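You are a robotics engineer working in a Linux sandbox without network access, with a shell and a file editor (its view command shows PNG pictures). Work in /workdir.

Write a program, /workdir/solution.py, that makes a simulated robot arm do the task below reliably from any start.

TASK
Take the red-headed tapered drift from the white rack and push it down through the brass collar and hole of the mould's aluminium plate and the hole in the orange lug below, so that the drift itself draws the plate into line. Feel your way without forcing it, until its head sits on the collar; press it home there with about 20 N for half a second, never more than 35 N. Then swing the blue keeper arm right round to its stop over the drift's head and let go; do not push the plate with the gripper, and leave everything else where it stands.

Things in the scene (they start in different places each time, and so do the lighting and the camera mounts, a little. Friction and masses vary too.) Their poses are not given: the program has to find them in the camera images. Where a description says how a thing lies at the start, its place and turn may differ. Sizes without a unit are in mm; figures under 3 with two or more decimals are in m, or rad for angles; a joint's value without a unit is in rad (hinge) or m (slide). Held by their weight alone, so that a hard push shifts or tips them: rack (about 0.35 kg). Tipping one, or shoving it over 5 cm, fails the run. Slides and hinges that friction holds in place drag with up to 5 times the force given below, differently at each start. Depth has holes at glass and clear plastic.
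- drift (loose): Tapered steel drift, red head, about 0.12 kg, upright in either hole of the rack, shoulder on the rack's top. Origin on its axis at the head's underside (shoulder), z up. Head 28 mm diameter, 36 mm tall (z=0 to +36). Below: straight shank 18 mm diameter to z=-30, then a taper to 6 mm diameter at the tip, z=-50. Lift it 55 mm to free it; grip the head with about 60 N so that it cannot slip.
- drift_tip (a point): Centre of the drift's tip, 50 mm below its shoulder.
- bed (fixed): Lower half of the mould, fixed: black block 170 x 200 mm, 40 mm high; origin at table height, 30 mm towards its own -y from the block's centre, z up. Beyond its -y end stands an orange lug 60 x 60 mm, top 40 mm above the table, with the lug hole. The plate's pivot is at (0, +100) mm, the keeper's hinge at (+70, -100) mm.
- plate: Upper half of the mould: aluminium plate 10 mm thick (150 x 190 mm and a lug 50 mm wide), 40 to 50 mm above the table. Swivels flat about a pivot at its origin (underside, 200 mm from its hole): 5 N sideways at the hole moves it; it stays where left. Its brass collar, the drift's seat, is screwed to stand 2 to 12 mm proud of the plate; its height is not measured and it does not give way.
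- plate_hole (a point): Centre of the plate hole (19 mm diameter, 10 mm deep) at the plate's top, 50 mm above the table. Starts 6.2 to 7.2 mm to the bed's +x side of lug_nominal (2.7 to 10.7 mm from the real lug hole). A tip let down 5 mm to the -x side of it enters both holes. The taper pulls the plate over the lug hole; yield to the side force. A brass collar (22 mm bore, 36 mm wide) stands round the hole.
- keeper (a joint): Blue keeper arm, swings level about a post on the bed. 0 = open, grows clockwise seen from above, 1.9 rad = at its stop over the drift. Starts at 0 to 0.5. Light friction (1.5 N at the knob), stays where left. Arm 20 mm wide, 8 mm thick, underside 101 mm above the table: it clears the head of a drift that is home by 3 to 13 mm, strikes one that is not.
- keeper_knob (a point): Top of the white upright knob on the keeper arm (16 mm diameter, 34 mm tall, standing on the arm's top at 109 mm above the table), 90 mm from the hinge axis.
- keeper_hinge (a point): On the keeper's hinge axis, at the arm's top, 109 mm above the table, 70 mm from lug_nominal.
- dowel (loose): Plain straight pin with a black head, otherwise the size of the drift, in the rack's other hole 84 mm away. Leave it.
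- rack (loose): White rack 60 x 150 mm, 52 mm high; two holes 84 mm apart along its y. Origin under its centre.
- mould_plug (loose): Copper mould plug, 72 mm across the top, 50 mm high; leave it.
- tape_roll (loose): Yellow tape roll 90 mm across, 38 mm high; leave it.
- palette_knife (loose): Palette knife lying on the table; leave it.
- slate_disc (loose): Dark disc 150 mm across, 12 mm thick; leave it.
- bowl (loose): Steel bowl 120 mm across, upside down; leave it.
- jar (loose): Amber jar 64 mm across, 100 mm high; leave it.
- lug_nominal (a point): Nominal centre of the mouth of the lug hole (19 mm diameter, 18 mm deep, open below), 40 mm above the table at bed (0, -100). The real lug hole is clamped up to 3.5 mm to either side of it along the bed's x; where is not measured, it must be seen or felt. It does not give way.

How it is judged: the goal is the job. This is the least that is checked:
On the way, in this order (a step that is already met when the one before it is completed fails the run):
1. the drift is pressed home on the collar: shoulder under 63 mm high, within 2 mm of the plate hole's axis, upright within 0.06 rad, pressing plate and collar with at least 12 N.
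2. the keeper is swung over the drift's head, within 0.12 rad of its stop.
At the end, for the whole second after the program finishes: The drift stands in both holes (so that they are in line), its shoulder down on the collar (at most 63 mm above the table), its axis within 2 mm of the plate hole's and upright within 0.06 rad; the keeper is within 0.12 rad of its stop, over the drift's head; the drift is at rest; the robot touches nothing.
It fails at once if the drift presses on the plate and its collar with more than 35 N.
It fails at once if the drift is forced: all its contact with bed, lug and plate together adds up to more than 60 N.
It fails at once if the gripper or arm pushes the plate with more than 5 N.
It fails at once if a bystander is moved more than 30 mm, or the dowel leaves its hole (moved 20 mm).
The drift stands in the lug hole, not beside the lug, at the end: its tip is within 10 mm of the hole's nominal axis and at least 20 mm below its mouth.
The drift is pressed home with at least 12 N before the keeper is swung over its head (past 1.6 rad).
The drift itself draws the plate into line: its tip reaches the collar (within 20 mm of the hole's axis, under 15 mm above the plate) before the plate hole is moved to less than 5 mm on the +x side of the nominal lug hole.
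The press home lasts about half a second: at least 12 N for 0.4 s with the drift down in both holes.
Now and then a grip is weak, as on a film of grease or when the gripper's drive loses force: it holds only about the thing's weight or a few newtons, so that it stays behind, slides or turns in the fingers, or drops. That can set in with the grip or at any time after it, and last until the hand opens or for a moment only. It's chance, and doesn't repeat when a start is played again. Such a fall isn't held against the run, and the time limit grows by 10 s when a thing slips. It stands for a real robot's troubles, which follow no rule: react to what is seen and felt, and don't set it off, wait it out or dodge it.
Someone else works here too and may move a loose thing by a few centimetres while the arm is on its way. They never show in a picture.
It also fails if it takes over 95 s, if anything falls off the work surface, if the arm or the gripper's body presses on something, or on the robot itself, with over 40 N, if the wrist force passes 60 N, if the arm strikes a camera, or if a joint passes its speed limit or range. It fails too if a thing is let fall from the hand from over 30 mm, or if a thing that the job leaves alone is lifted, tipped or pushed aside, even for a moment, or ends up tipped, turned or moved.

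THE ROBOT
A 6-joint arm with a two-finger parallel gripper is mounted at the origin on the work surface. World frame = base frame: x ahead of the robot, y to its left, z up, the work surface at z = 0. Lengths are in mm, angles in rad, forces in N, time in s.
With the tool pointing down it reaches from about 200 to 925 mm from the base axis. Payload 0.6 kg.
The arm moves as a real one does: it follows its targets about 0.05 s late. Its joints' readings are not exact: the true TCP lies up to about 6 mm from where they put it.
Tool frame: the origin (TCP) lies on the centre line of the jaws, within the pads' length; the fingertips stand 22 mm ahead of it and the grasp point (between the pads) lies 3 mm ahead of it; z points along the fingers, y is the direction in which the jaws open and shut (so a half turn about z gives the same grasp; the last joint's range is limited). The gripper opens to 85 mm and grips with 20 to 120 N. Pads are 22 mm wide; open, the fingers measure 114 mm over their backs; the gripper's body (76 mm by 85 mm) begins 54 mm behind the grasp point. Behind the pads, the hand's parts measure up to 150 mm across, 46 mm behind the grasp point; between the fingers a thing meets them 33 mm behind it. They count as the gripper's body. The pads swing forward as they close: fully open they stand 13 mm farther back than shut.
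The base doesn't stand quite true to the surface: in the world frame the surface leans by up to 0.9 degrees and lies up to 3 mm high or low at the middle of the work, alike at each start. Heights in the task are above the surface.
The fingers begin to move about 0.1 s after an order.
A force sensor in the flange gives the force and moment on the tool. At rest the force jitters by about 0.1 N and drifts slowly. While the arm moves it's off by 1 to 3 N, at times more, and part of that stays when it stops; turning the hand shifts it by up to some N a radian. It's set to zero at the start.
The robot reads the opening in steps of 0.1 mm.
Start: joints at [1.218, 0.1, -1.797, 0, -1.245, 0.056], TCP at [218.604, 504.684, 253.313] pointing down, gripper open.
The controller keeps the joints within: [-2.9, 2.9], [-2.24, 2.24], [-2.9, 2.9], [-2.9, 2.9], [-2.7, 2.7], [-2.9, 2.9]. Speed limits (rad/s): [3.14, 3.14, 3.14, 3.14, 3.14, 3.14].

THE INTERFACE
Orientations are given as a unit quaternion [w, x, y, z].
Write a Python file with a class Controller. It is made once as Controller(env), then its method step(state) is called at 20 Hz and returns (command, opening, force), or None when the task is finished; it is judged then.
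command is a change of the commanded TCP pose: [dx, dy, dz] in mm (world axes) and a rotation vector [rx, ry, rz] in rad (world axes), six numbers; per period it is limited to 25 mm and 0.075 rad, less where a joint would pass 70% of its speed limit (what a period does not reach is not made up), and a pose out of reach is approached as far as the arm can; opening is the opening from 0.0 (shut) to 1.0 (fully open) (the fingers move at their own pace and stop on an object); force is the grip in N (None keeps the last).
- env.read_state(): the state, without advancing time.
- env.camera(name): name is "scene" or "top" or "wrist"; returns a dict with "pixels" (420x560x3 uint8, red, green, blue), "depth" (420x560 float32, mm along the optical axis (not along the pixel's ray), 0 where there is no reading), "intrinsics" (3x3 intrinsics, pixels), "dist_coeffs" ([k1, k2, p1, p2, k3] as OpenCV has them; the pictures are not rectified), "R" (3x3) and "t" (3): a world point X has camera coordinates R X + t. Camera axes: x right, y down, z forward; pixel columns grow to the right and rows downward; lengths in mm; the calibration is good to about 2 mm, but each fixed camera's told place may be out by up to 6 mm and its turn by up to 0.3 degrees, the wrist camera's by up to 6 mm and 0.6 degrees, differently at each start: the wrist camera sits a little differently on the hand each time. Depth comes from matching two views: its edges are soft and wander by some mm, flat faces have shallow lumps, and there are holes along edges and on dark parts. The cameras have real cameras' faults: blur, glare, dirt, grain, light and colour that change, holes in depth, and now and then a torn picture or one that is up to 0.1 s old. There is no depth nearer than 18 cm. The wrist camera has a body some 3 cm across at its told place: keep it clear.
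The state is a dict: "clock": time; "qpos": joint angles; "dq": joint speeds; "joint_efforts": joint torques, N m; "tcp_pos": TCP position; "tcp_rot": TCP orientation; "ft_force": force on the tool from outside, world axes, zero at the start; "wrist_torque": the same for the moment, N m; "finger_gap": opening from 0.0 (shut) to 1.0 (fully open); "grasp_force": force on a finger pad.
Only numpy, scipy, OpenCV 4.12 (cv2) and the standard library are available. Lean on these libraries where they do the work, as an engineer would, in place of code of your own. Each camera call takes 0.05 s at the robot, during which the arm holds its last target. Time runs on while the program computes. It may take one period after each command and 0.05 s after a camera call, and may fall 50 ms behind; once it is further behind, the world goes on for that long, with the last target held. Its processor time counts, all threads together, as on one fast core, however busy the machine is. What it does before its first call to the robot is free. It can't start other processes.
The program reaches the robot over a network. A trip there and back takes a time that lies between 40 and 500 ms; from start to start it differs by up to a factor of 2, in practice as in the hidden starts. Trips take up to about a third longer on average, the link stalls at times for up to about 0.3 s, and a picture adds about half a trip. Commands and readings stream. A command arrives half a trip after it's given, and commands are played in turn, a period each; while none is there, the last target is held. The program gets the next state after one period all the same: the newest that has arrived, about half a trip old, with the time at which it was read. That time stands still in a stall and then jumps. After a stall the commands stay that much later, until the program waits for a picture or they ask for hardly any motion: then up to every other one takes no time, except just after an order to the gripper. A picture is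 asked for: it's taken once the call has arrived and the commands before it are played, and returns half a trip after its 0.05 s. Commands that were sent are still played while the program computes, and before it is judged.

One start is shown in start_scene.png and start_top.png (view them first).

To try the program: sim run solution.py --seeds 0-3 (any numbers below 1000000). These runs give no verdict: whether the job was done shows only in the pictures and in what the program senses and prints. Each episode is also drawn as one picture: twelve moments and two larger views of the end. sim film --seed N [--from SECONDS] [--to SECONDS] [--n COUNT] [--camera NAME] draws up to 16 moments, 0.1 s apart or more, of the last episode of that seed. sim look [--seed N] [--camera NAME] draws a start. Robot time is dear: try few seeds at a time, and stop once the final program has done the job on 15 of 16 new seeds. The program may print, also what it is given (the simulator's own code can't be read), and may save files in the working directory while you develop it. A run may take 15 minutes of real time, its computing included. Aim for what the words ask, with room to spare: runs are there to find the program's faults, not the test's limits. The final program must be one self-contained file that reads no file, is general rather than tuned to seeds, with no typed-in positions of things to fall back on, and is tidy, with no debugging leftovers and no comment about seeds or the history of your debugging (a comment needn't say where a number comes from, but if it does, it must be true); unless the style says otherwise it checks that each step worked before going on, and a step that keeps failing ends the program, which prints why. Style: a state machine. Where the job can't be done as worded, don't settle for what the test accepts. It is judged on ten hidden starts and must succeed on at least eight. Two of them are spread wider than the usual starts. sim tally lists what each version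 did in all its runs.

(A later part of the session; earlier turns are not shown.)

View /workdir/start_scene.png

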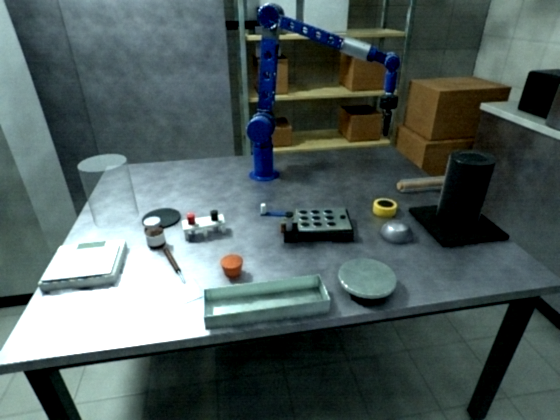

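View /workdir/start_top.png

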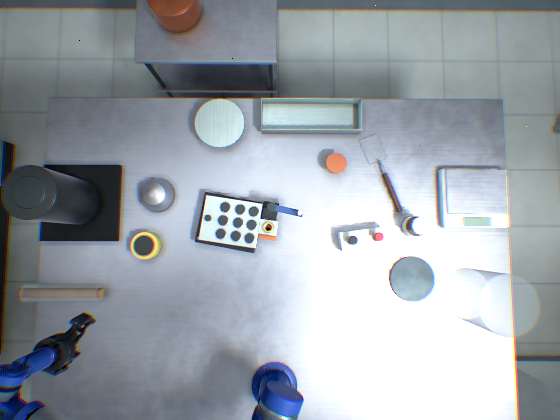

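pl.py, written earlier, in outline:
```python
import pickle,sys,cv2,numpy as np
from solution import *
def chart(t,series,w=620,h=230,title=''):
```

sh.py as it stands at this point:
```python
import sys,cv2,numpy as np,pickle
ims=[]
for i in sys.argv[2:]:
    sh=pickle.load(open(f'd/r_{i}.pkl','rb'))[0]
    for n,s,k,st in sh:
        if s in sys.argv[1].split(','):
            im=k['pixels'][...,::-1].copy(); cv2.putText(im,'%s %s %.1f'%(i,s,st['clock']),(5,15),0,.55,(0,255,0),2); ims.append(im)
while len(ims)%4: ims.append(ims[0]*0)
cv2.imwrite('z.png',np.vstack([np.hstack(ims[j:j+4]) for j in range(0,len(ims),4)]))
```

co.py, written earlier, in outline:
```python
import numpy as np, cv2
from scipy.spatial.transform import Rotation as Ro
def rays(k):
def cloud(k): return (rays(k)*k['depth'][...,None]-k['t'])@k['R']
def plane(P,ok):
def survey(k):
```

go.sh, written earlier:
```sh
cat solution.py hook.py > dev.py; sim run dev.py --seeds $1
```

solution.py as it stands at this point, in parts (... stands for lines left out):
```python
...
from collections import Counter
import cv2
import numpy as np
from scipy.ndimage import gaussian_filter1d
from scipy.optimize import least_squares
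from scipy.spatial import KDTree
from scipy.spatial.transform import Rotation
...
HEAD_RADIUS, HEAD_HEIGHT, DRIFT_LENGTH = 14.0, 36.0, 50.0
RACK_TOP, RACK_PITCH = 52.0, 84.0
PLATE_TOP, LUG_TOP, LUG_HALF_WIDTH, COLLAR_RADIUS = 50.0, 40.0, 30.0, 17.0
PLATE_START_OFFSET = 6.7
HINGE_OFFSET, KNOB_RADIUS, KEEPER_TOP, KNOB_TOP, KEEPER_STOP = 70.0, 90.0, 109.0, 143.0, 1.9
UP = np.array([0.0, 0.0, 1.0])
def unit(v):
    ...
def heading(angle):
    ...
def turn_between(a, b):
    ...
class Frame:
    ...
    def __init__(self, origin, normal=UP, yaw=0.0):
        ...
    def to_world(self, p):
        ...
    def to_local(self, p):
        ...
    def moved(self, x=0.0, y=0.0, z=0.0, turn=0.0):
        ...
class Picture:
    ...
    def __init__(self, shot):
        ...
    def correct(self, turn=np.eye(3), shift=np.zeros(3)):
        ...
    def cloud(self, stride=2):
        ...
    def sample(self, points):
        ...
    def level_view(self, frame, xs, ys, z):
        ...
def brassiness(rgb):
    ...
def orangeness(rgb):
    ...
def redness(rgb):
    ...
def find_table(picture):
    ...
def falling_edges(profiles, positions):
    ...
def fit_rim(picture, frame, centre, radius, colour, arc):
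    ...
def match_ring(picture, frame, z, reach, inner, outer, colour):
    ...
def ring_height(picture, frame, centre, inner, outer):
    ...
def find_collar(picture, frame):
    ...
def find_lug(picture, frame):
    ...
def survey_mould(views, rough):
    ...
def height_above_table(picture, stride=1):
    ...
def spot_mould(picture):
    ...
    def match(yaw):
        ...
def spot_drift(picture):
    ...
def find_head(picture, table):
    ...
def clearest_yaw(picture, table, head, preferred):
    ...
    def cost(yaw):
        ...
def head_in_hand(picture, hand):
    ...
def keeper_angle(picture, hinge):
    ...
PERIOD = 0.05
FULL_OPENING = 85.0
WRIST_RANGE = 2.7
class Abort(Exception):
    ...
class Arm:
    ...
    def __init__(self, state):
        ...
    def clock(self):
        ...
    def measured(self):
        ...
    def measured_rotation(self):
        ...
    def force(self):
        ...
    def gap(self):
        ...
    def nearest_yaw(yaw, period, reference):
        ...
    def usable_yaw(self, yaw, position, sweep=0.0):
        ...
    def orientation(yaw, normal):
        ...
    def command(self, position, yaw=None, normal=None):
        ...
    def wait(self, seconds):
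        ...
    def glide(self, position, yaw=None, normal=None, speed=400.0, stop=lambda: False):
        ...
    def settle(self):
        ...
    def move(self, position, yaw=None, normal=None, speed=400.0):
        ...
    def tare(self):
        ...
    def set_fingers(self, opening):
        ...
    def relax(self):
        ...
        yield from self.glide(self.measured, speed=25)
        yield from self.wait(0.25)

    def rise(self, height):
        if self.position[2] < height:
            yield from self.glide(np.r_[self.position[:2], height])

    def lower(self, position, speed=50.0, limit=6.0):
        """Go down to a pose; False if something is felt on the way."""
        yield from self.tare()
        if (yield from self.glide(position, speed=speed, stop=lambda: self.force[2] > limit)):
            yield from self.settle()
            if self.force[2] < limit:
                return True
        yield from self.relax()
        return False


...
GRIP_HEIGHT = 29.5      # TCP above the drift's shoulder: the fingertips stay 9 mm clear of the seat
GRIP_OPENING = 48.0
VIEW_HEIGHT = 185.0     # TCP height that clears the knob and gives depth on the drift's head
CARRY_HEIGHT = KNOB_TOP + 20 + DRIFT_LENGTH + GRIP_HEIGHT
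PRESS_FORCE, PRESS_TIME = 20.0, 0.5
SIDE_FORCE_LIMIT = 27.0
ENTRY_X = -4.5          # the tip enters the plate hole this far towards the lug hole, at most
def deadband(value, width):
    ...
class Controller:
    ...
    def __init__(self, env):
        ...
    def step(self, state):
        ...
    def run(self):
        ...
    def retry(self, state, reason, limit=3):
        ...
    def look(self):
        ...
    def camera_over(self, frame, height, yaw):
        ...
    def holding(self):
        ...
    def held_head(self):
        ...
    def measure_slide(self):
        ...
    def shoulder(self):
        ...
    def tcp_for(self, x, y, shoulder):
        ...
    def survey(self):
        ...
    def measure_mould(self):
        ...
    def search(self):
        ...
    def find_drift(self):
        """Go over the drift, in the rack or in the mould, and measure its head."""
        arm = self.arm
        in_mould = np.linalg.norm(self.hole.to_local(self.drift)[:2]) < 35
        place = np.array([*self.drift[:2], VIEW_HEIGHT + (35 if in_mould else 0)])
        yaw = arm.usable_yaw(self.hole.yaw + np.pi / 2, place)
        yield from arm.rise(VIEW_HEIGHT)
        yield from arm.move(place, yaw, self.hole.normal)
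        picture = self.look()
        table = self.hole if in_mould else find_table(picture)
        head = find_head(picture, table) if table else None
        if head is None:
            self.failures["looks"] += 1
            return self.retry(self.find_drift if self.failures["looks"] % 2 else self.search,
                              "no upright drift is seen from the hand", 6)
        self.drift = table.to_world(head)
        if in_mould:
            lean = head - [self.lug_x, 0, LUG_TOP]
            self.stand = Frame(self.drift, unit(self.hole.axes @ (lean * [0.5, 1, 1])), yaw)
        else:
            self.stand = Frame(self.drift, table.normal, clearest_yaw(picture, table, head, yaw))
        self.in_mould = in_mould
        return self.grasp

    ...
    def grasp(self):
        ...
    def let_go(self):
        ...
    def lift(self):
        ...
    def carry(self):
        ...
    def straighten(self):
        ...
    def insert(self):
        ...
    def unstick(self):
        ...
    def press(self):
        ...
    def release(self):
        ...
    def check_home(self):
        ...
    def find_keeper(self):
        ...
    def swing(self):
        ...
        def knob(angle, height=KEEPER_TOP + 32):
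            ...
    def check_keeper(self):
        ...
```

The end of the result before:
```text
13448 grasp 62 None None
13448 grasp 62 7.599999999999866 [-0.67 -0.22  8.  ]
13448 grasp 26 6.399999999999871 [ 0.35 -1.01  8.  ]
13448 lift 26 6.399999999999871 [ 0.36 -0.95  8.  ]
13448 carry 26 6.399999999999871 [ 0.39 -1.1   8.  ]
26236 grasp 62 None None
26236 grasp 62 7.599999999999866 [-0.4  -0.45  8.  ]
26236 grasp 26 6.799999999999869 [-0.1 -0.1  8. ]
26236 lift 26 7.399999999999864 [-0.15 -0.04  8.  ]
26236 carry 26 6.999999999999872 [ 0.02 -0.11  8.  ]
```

```bash
cd /workdir; sed -i 's/def lower(self, position, speed=50.0/def lower(self, position, speed=40.0/' solution.py; bash go.sh 10-17 | grep -v drawn
```

```text
seed 10: ran (57.7 s, 0.37 s of it while the program computed)
  peaks (forces smoothed over 0.04 s; joint_speed as a share of its limit): {'wrist_N': 24.54, 'joint_speed': 0.43}
  printed:
    31.8 s: the drift slipped on its way down; going to 'let_go'.
    head [-0.03 -0.9  -0.35]
    keeper 1.8826391849207487
    Done: the drift is home and the keeper is at its stop.
    survey@0.0 measure_mould@0.1 find_drift@8.2 grasp@10.5 lift@14.4 carry@15.9 insert@19.2 let_go@31.8 find_drift@32.6 grasp@34.3 insert@38.3 press@39.8 release@40.9 check_home@41.8 find_keeper@43.7 swing@43.9 check_keeper@54.8 end@56.2
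    id 30883 collar 58.0 lug -7.7
seed 11: ran (67.55 s, 0.43 s of it while the program computed)
  peaks (forces smoothed over 0.04 s; joint_speed as a share of its limit): {'wrist_N': 25.9, 'joint_speed': 0.43}
  printed:
    33.3 s: the drift slipped on its way down; going to 'let_go'.
    41.5 s: the drift slipped on its way down; going to 'let_go'.
    head [-0.11 -0.34 -0.53]
    keeper 1.8841734004515533
    Done: the drift is home and the keeper is at its stop.
    survey@0.0 measure_mould@0.1 find_drift@8.6 grasp@11.1 lift@15.1 carry@16.8 insert@20.3 let_go@33.3 find_drift@34.1 grasp@35.9 insert@40.0 let_go@41.5 find_drift@42.3 grasp@44.0 insert@48.3 press@49.8 release@51.0 check_home@51.9 find_keeper@53.9 swing@54.1 check_keeper@64.5 end@65.9
    id 5361 collar 60.1 lug -6.1
seed 12: ran (50.08 s, 0.36 s of it while the program computed)
  peaks (forces smoothed over 0.04 s; joint_speed as a share of its limit): {'wrist_N': 18.33, 'joint_speed': 0.43}
  printed:
    head [-0.61 -0.34 -0.7 ]
    keeper 1.8863706006819694
    Done: the drift is home and the keeper is at its stop.
    survey@0.0 measure_mould@0.1 find_drift@8.3 grasp@10.9 lift@14.8 carry@16.3 insert@19.9 press@32.2 release@33.4 check_home@34.2 find_keeper@36.1 swing@36.3 check_keeper@47.0 end@48.6
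    id 7482 collar 57.4 lug -9.1
seed 13: ran (49.58 s, 0.37 s of it while the program computed)
  peaks (forces smoothed over 0.04 s; joint_speed as a share of its limit): {'wrist_N': 18.35, 'joint_speed': 0.43}
  printed:
    head [-0.49 -1.04 -0.66]
    keeper 1.8794939852643562
    Done: the drift is home and the keeper is at its stop.
    survey@0.0 measure_mould@0.1 find_drift@8.3 grasp@10.8 lift@14.9 carry@16.4 insert@19.9 press@32.4 release@33.4 check_home@34.2 find_keeper@36.0 swing@36.3 check_keeper@46.6 end@48.0
    id 8505 collar 59.9 lug -6.1
seed 14: ran (50.21 s, 0.35 s of it while the program computed)
  peaks (forces smoothed over 0.04 s; joint_speed as a share of its limit): {'wrist_N': 18.68, 'joint_speed': 0.43}
  printed:
    head [-0.44 -0.31 -0.58]
    keeper 1.8878410542306636
    Done: the drift is home and the keeper is at its stop.
    survey@0.0 measure_mould@0.1 find_drift@8.1 grasp@11.0 lift@14.8 carry@16.4 insert@20.2 press@32.8 release@34.0 check_home@34.9 find_keeper@36.8 swing@37.0 check_keeper@47.3 end@48.7
    id 2878 collar 59.4 lug -9.1
seed 15: ran (65.86 s, 0.35 s of it while the program computed)
  peaks (forces smoothed over 0.04 s; joint_speed as a share of its limit): {'wrist_N': 25.37, 'joint_speed': 0.43}
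  printed:
    16.7 s: the drift stayed behind; going to 'let_go'.
    40.4 s: the drift slipped on its way down; going to 'let_go'.
    head [ 0.5  -0.83 -0.43]
    keeper 1.884921200422126
    Done: the drift is home and the keeper is at its stop.
    survey@0.0 measure_mould@0.1 find_drift@8.4 grasp@11.2 lift@15.1 let_go@16.7 find_drift@17.7 grasp@18.6 lift@22.5 carry@24.1 insert@27.6 let_go@40.4 find_drift@41.1 grasp@42.8 insert@46.8 press@48.4 release@49.4 check_home@50.4 find_keeper@52.2 swing@52.4 check_keeper@62.8 end@64.3
    id 425 collar 55.7 lug -4.2
seed 16: ran (51.0 s, 0.36 s of it while the program computed)
  peaks (forces smoothed over 0.04 s; joint_speed as a share of its limit): {'wrist_N': 18.54, 'joint_speed': 0.43}
  printed:
    head [-0.71 -0.47 -0.62]
    keeper 1.8845486106053446
    Done: the drift is home and the keeper is at its stop.
    survey@0.0 measure_mould@0.1 find_drift@8.8 grasp@11.5 lift@15.7 carry@17.4 insert@20.7 press@32.7 release@33.9 check_home@34.8 find_keeper@36.7 swing@37.0 check_keeper@48.0 end@49.4
    id 3715 collar 60.7 lug -5.5
seed 17: ran (49.75 s, 0.35 s of it while the program computed)
  peaks (forces smoothed over 0.04 s; joint_speed as a share of its limit): {'wrist_N': 18.48, 'joint_speed': 0.43}
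  printed:
    head [-0.02 -0.53 -0.39]
    keeper 1.8837622353504726
    Done: the drift is home and the keeper is at its stop.
    survey@0.0 measure_mould@0.1 find_drift@8.4 grasp@10.7 lift@14.7 carry@16.4 insert@19.5 press@32.1 release@33.1 check_home@33.9 find_keeper@35.8 swing@36.0 check_keeper@46.5 end@48.2
    id 28575 collar 51.9 lug -8.9
8 run
```

```bash
cd /workdir; python3 pl.py insert,press,release,let_go 30883 5361 425 7482 8505 2878 3715 28575
```

View /workdir/m.png

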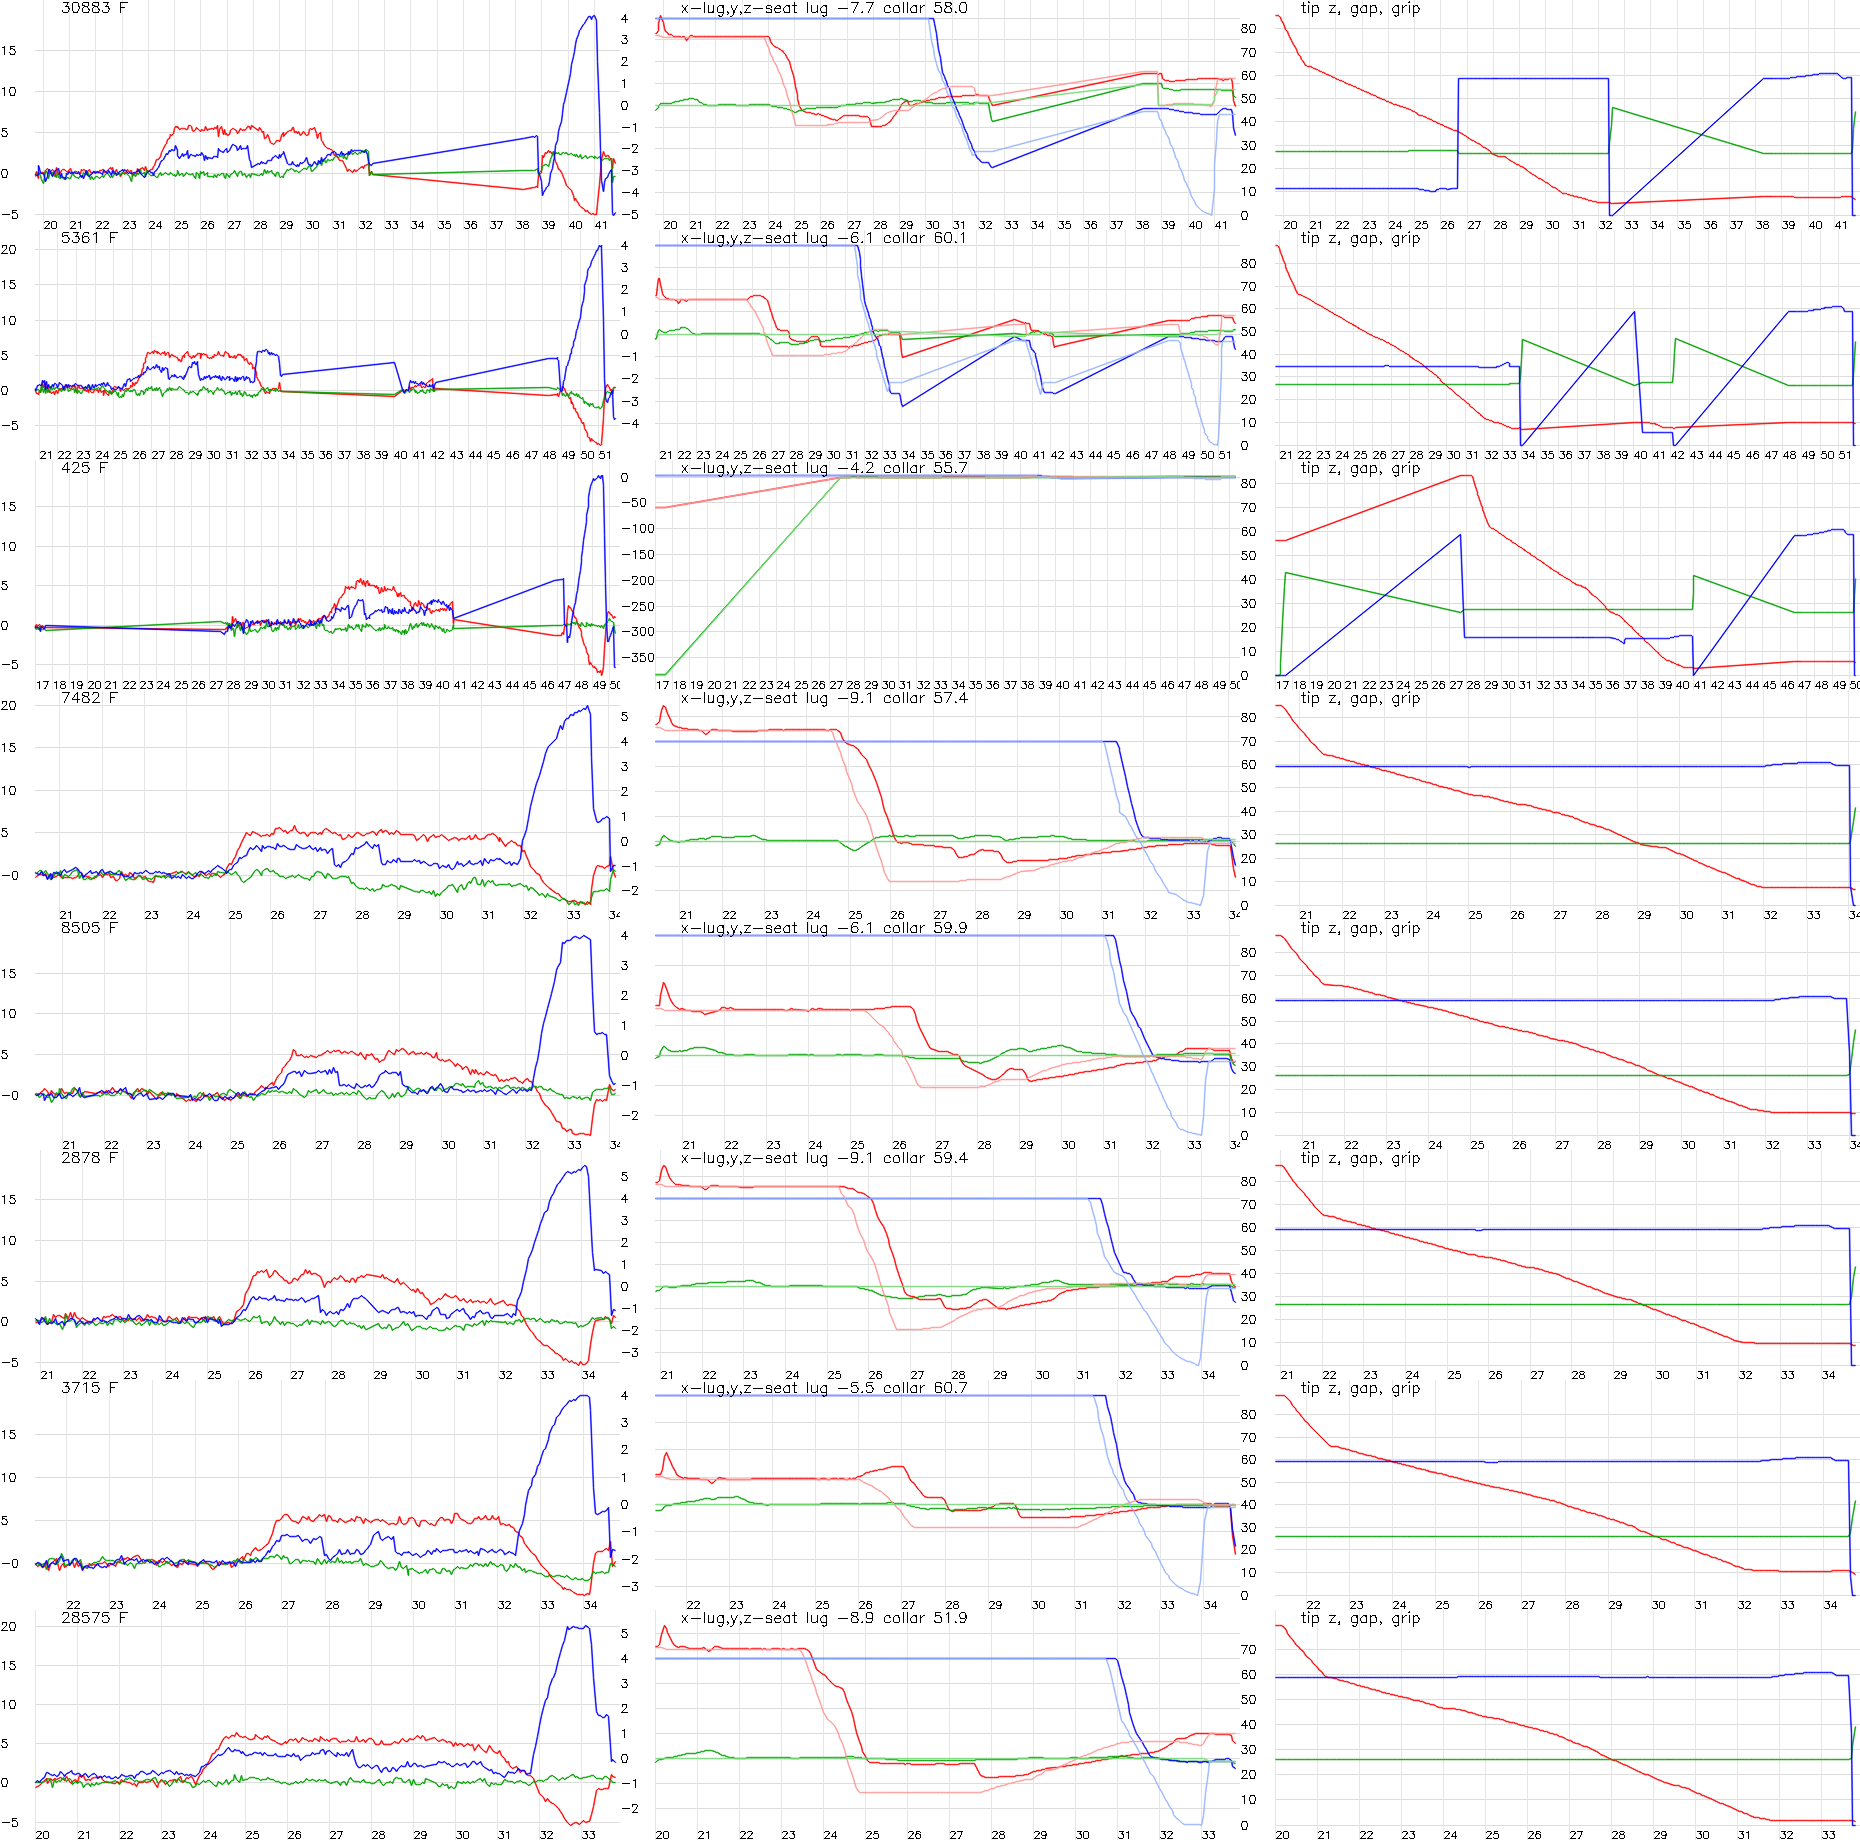

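```bash
cd /workdir; cat > t3.py <<'E'
from pl import *
np.set_printoptions(precision=2,suppress=True)
for i in sys.argv[1:]:
    sh,log,k=load(i); print(i); last=0
    for l in log:
        g=l[1]['grasp_force']
        if abs(g-last)>4 and l[4]<10: print('  %s t=%.2f grip %.1f gap %.1f z %.0f'%(l[0],l[1]['clock'],g,l[1]['finger_gap']*85,l[1]['tcp_pos'][2])); last=g
    for n,s,raw,st in sh:
        if s in('grasp','lift','carry') and st['finger_gap']<.4:
            p=Picture(raw).correct(*k['mount']); R=Rotation.from_quat(np.roll(st['tcp_rot'],-1)).as_matrix()
            f=Frame(st['tcp_pos'],-R[:,2],np.arctan2(R[1,0],R[0,0]))
            print('     pic',s,'%.1f'%st['clock'],head_in_hand(p,f))
E
python3 t3.py 30883 5361 425
```

```text
30883
  grasp t=14.20 grip 58.9 gap 26.3 z 78
  carry t=16.81 grip 31.2 gap 26.9 z 228
  carry t=16.86 grip 13.5 gap 27.5 z 235
  insert t=26.68 grip 58.8 gap 26.6 z 110
  grasp t=37.54 grip 0.0 gap 48.0 z 82
  grasp t=38.02 grip 52.9 gap 26.6 z 82
  grasp t=38.11 grip 58.6 gap 26.3 z 82
     pic grasp 14.4 4.599999999999881
     pic grasp 14.4 4.399999999999878
     pic lift 15.9 4.599999999999881
     pic carry 19.2 5.199999999999875
     pic grasp 38.3 4.999999999999872
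     pic grasp 38.3 4.999999999999872
5361
  grasp t=14.89 grip 58.8 gap 26.4 z 78
  lift t=15.65 grip 34.5 gap 26.9 z 78
  grasp t=39.26 grip 0.0 gap 48.0 z 84
  grasp t=39.84 grip 53.3 gap 26.6 z 84
  grasp t=39.89 grip 58.8 gap 26.4 z 84
  insert t=40.50 grip 5.5 gap 27.6 z 84
  grasp t=47.55 grip 0.0 gap 48.0 z 84
  grasp t=48.11 grip 58.8 gap 26.4 z 84
     pic grasp 15.1 5.5999999999998735
     pic grasp 15.1 5.5999999999998735
     pic lift 16.8 5.999999999999872
     pic carry 20.3 5.399999999999878
     pic grasp 40.0 4.999999999999872
     pic grasp 40.0 4.999999999999872
     pic grasp 48.3 4.799999999999876
     pic grasp 48.3 4.799999999999876
425
  grasp t=14.93 grip 59.0 gap 26.0 z 86
  lift t=15.49 grip 4.7 gap 27.6 z 86
  lift t=15.95 grip 0.0 gap 20.2 z 115
  grasp t=22.31 grip 59.9 gap 26.0 z 86
  insert t=27.90 grip 15.7 gap 27.3 z 164
  grasp t=46.08 grip 0.0 gap 48.0 z 86
  grasp t=46.61 grip 44.9 gap 26.4 z 86
  grasp t=46.65 grip 58.6 gap 26.0 z 86
     pic grasp 15.1 4.599999999999881
     pic grasp 15.1 4.599999999999881
     pic grasp 22.5 4.799999999999876
     pic grasp 22.5 4.799999999999876
     pic lift 24.1 5.199999999999875
     pic carry 27.6 4.799999999999876
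     pic grasp 46.8 3.199999999999882
     pic grasp 46.8 3.199999999999882
```

```bash
cd /workdir; cat > k.py <<'E'
import pickle,glob,numpy as np
from scipy.optimize import least_squares
from scipy.spatial.transform import Rotation as Ro
S=[]
for f in glob.glob('d/p2*'): S+=pickle.load(open(f,'rb'))[1][::5]
Q=np.array([s['qpos'] for s in S]); P=np.array([s['tcp_pos'] for s in S]); R=Ro.from_quat(np.roll([s['tcp_rot'] for s in S],-1,1))
import itertools
for s4,s5,s6 in itertools.product((1,-1),repeat=3):
  for off in (0,np.pi):
    M=Ro.from_euler('ZY',np.c_[Q[:,0],Q[:,1]-Q[:,2]])*Ro.from_euler('ZYZ',np.c_[s4*Q[:,3],s5*Q[:,4],s6*Q[:,5]+off])
    e=(M.inv()*R).magnitude().max()
    if e<.1: print(s4,s5,s6,off,e)
Z=R.as_matrix()[:,:,2]
def f(x):
    r=x[1]*np.sin(Q[:,1])+x[2]*np.sin(Q[:,1]-Q[:,2]); z=x[0]+x[1]*np.cos(Q[:,1])+x[2]*np.cos(Q[:,1]-Q[:,2])
    return (np.c_[r*np.cos(Q[:,0]),r*np.sin(Q[:,0]),z]+x[3]*Z-P).ravel()
r=least_squares(f,[200,400,400,200]); print(r.x,abs(r.fun).max())
E
python3 k.py
cat > drop.py <<'E'

_C2=Controller
class Controller(_C2):
    """test only: opens the fingers in mid-carry"""
    n=0; when=None
    def step(s,st):
        r=_C2.step(s,st)
        if r is None: return r
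        if s._name()=='carry' or s.n:
            s.n+=1
            if s.when is None: s.when=int(np.random.default_rng(int(abs(s._shots[0][2]['t'][0])*1000)).integers(6,36)); print('test drop at step',s.when)
            if s.when<=s.n<s.when+4: return r[0],0.42,r[2]
        return r
E
cat > godrop.sh <<'E'
cat solution.py hook.py drop.py > devdrop.py; sim run devdrop.py --seeds $1
E
cp solution.py keep1.py; sed -i 's/"no upright drift is seen from the hand", 6/"no upright drift is seen from the hand", 0/' solution.py;  bash godrop.sh 20-23 | grep -v drawn; cp keep1.py solution.py
```

```text
1 -1 1 3.141592653589793 2.15968354561666e-10
[177.00788618 458.62565719 532.08002164 211.02520643] 30.99294191480797
seed 20: ran (61.5 s, 0.35 s of it while the program computed)
  peaks (forces smoothed over 0.04 s; joint_speed as a share of its limit): {'wrist_N': 17.55, 'joint_speed': 0.43}
  printed:
    test drop at step 11
    16.9 s: the drift fell from the hand; going to 'search'.
    head [-0.65 -1.14 -0.51]
    keeper 1.8859929143451075
    Done: the drift is home and the keeper is at its stop.
    survey@0.0 measure_mould@0.1 find_drift@8.2 grasp@10.6 lift@14.4 carry@16.0 search@16.9 find_drift@19.8 grasp@23.0 lift@27.1 carry@28.7 insert@32.1 press@44.5 release@45.5 check_home@46.4 find_keeper@48.2 swing@48.4 check_keeper@58.5 end@60.0
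    id 34992 collar 55.2 lug -8.9
seed 21: ran (25.7 s, 0.35 s of it while the program computed)
  peaks (forces smoothed over 0.04 s; joint_speed as a share of its limit): {'wrist_N': 3.67, 'joint_speed': 0.42}
  printed:
    test drop at step 33
    19.1 s: the drift fell from the hand; going to 'search'.
    Gave up in state 'find_drift': no upright drift is seen from the hand.
    survey@0.0 measure_mould@0.1 find_drift@8.5 grasp@11.3 lift@15.3 carry@17.0 search@19.1 find_drift@21.6 end@24.2
    id 37475 collar 61.5 lug -7.6
seed 22: ran (63.9 s, 0.38 s of it while the program computed)
  peaks (forces smoothed over 0.04 s; joint_speed as a share of its limit): {'wrist_N': 18.76, 'joint_speed': 0.43}
  printed:
    test drop at step 15
    17.8 s: the drift fell from the hand; going to 'search'.
    head [ 0.02 -1.33 -0.33]
    keeper 1.8898447830941871
    Done: the drift is home and the keeper is at its stop.
    survey@0.0 measure_mould@0.1 find_drift@8.3 grasp@10.8 lift@14.8 carry@16.6 search@17.8 find_drift@21.1 grasp@24.7 lift@28.7 carry@30.6 insert@33.9 press@46.2 release@47.3 check_home@48.2 find_keeper@50.2 swing@50.4 check_keeper@60.8 end@62.3
    id 9446 collar 55.5 lug -3.4
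seed 23: ran (25.39 s, 0.38 s of it while the program computed)
  peaks (forces smoothed over 0.04 s; joint_speed as a share of its limit): {'wrist_N': 4.03, 'joint_speed': 0.43}
  printed:
    test drop at step 20
    18.0 s: the drift fell from the hand; going to 'search'.
    Gave up in state 'find_drift': no upright drift is seen from the hand.
    survey@0.0 measure_mould@0.1 find_drift@8.4 grasp@10.9 lift@15.0 carry@16.5 search@18.0 find_drift@20.9 end@23.9
    id 1414 collar 53.6 lug -6.5
4 run
```

```bash
cd /workdir; python3 sh.py search,find_drift 37475 1414; cat > v4.py <<'E'
from pl import *
r=[]
for i in sys.argv[1:]:
    sh,log,k=load(i); raw=sh[-1][2]; p=Picture(raw); t=find_table(p)
    import co
    H=t.to_local(co.cloud(raw))[...,2]
    h=cv2.applyColorMap(np.clip((H+5)*6,0,255).astype('u1'),cv2.COLORMAP_JET); h[raw['depth']==0]=0; r.append(h)
cv2.imwrite('m.png',np.hstack(r))
E
python3 v4.py 37475 1414
```

View /workdir/z.png

View /workdir/m.png

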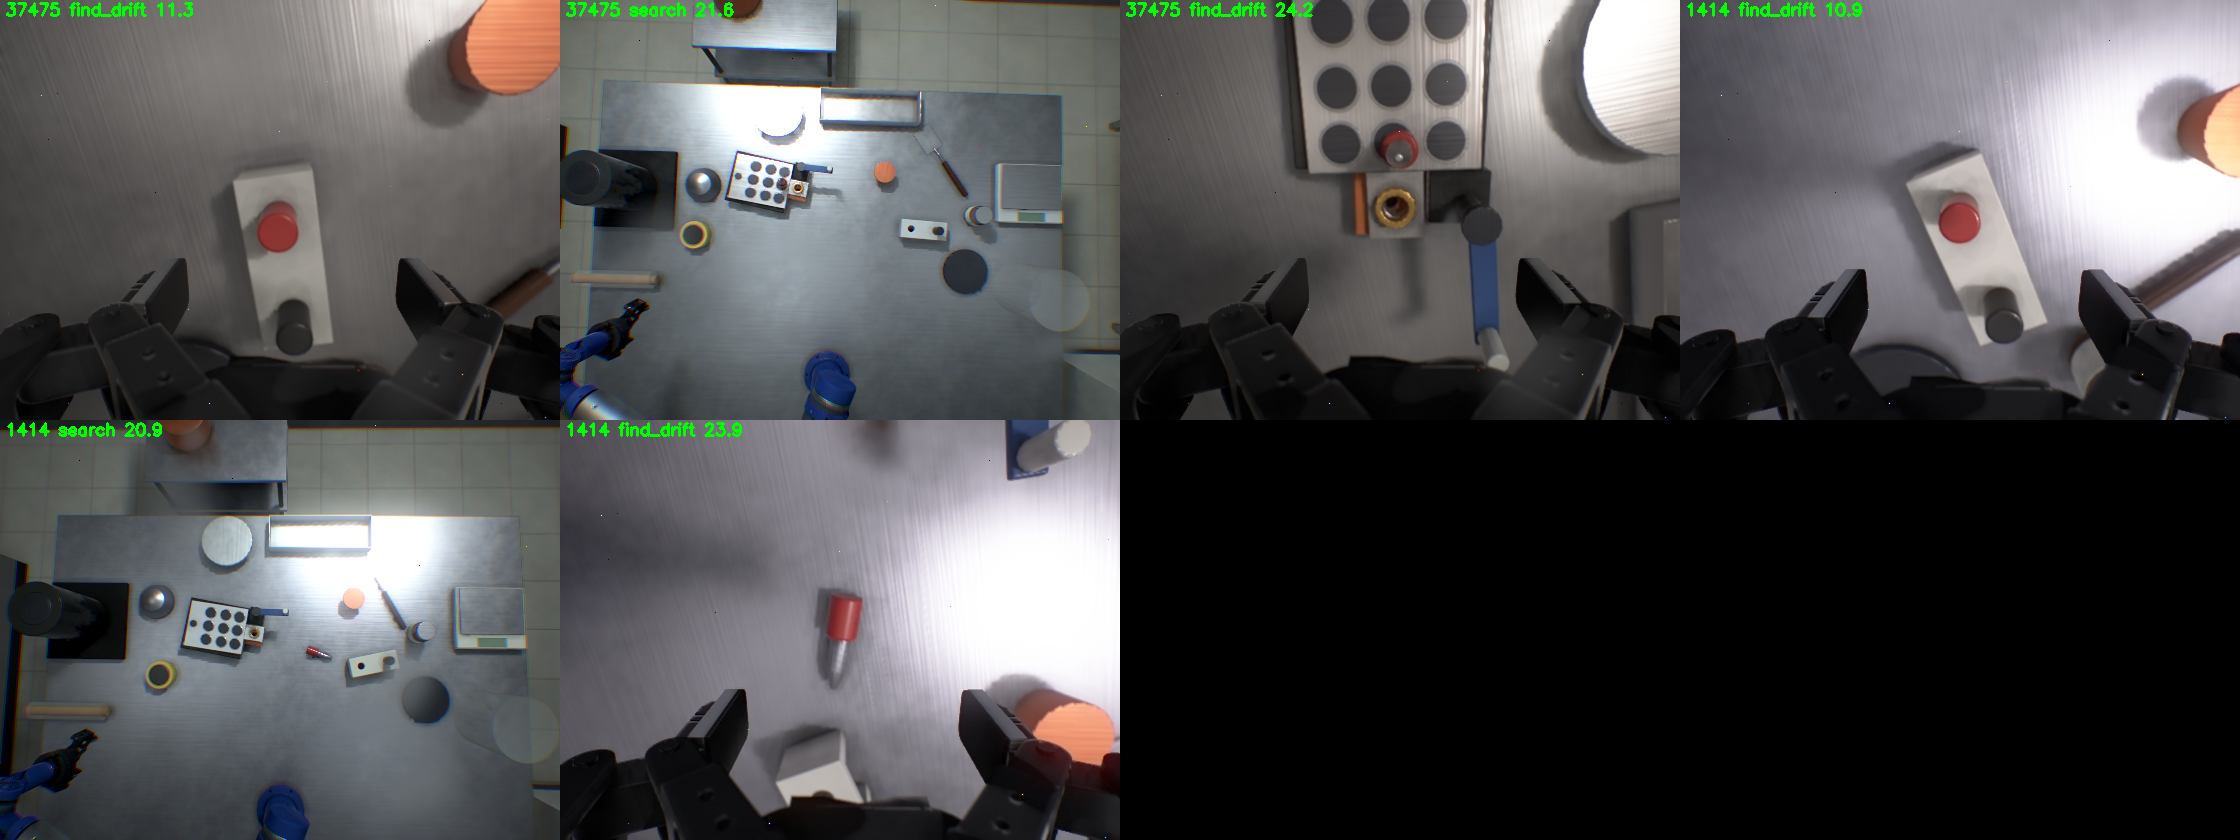

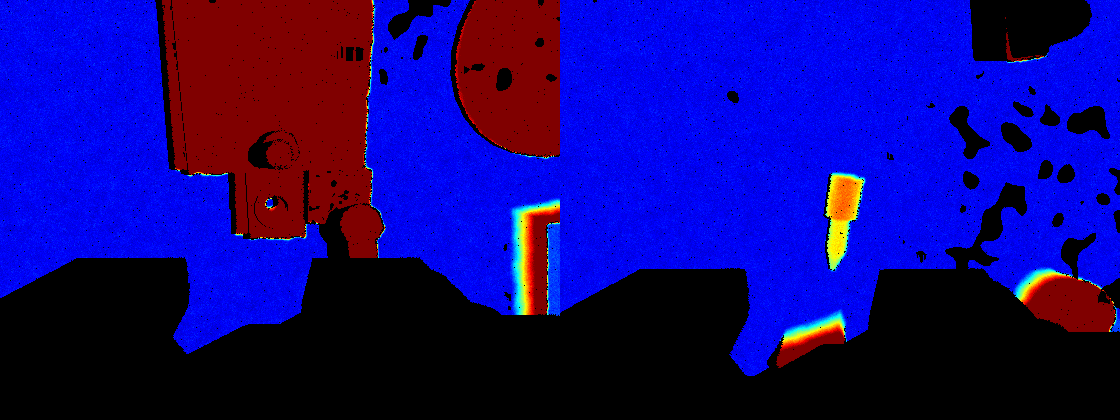

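```bash
cd /workdir; cat > t4.py <<'E'
from pl import *
import glob
np.set_printoptions(precision=2,suppress=True)
def tips(p,hand):
    out=[]
    for side in (1,-1):
        y,x=np.meshgrid(np.arange(34,52,0.1),np.arange(-9,9.5,1.0))
        g=p.sample(hand.to_world(np.dstack([x,side*y,np.full_like(x,-9)]))).mean(2)
        e,s=falling_edges(g,y[0]); out.append(e)
    return out
for f in sorted(glob.glob('d/r_*')):
    sh,log,k=pickle.load(open(f,'rb')); r=[]
    for n,s,raw,st in [sh[1],sh[2],sh[5]]:
        p=Picture(raw).correct(*k['mount']); R=Rotation.from_quat(np.roll(st['tcp_rot'],-1)).as_matrix()
        fr=Frame(st['tcp_pos'],-R[:,2],np.arctan2(R[1,0],R[0,0])); a,b=tips(p,fr)
        r.append((np.median(a+b),np.median(a-b)/2))
    print(f,np.array(r).ravel(),'dz',((85/r[0][0]-1)*135).round(1),k['mount'][1])
for yaw in (np.pi/2,-np.pi/2):
  for by in (-.4,0,.4):
    for p in ([450,-50],[620,130]):
        n=np.cos(1.05)*UP+np.sin(1.05)*heading(by+np.pi/2); w=np.r_[p,100]+210*n
        M=Rotation.from_euler('ZY',[np.arctan2(w[1],w[0]),2.05]).inv()*Arm.orientation(yaw+by,n); e=M.as_euler('ZYZ')
        print(round(yaw,1),by,p,np.array([e[0],-e[1],(e[2])%(2*np.pi)-np.pi]))
E
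python3 t4.py
```

```text
d/r_13448.pkl [86.6  -1.   77.5  -1.95 86.6  -0.9 ] dz -2.5 [3.99 1.7  0.44]
d/r_1414.pkl [89.1 -0.7 85.8  0.9 85.7  1.7] dz -6.2 [1.38 0.38 0.1 ]
d/r_26236.pkl [86.6  -0.2  76.9  -2.15 86.6  -0.1 ] dz -2.5 [ 4.02 -0.   -0.02]
d/r_28575.pkl [88.5  -0.25 83.6  -2.8  88.6  -0.2 ] dz -5.3 [2.83 4.36 1.17]
d/r_2878.pkl [86.6  -0.7  81.6   1.85 83.6   0.8 ] dz -2.5 [-0.34 -1.58 -0.43]
d/r_30883.pkl [84.  -0.8 74.4 -1.1 84.  -0.8] dz 1.6 [ 4.91 -2.12 -0.54]
d/r_34992.pkl [87.2 -0.8 82.  -3.4 87.2 -0.8] dz -3.4 [1.06 2.1  0.56]
d/r_3715.pkl [87.9  -0.6  87.8  -0.6  86.3   0.35] dz -4.5 [ 2.94 -1.58 -0.43]
d/r_37475.pkl [87.   -0.8  84.5   0.45 87.   -0.8 ] dz -3.1 [2.42 2.79 0.74]
d/r_425.pkl [88.   -0.45 85.5   0.8  88.   -0.45] dz -4.6 [6.37 3.06 0.83]
d/r_5361.pkl [84.5 -0.6 84.4 -0.7 84.6 -0.5] dz 0.8 [ 1.14 -3.17 -0.86]
d/r_7482.pkl [88.4  -0.7  75.8  -0.05 88.4  -0.65] dz -5.2 [1.34 3.1  0.84]
d/r_8505.pkl [87.9  -0.85 75.   -2.   88.   -0.75] dz -4.5 [-0.68  0.29  0.08]
d/r_9446.pkl [84.8  -0.9  79.7   1.75 84.8  -0.8 ] dz 0.3 [ 1.43 -1.43 -0.39]
1.6 -0.4 [450, -50] [-0.81 -1.79 -0.83]
1.6 -0.4 [620, 130] [-0.69 -1.9  -0.71]
1.6 0 [450, -50] [-0.98 -1.56 -1.02]
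1.6 0 [620, 130] [-0.89 -1.69 -0.92]
1.6 0.4 [450, -50] [-1.13 -1.26 -1.19]
1.6 0.4 [620, 130] [-1.06 -1.42 -1.11]
-1.6 -0.4 [450, -50] [-0.81 -1.79  2.31]
-1.6 -0.4 [620, 130] [-0.69 -1.9   2.43]
-1.6 0 [450, -50] [-0.98 -1.56  2.12]
-1.6 0 [620, 130] [-0.89 -1.69  2.22]
-1.6 0.4 [450, -50] [-1.13 -1.26  1.95]
-1.6 0.4 [620, 130] [-1.06 -1.42  2.04]
```

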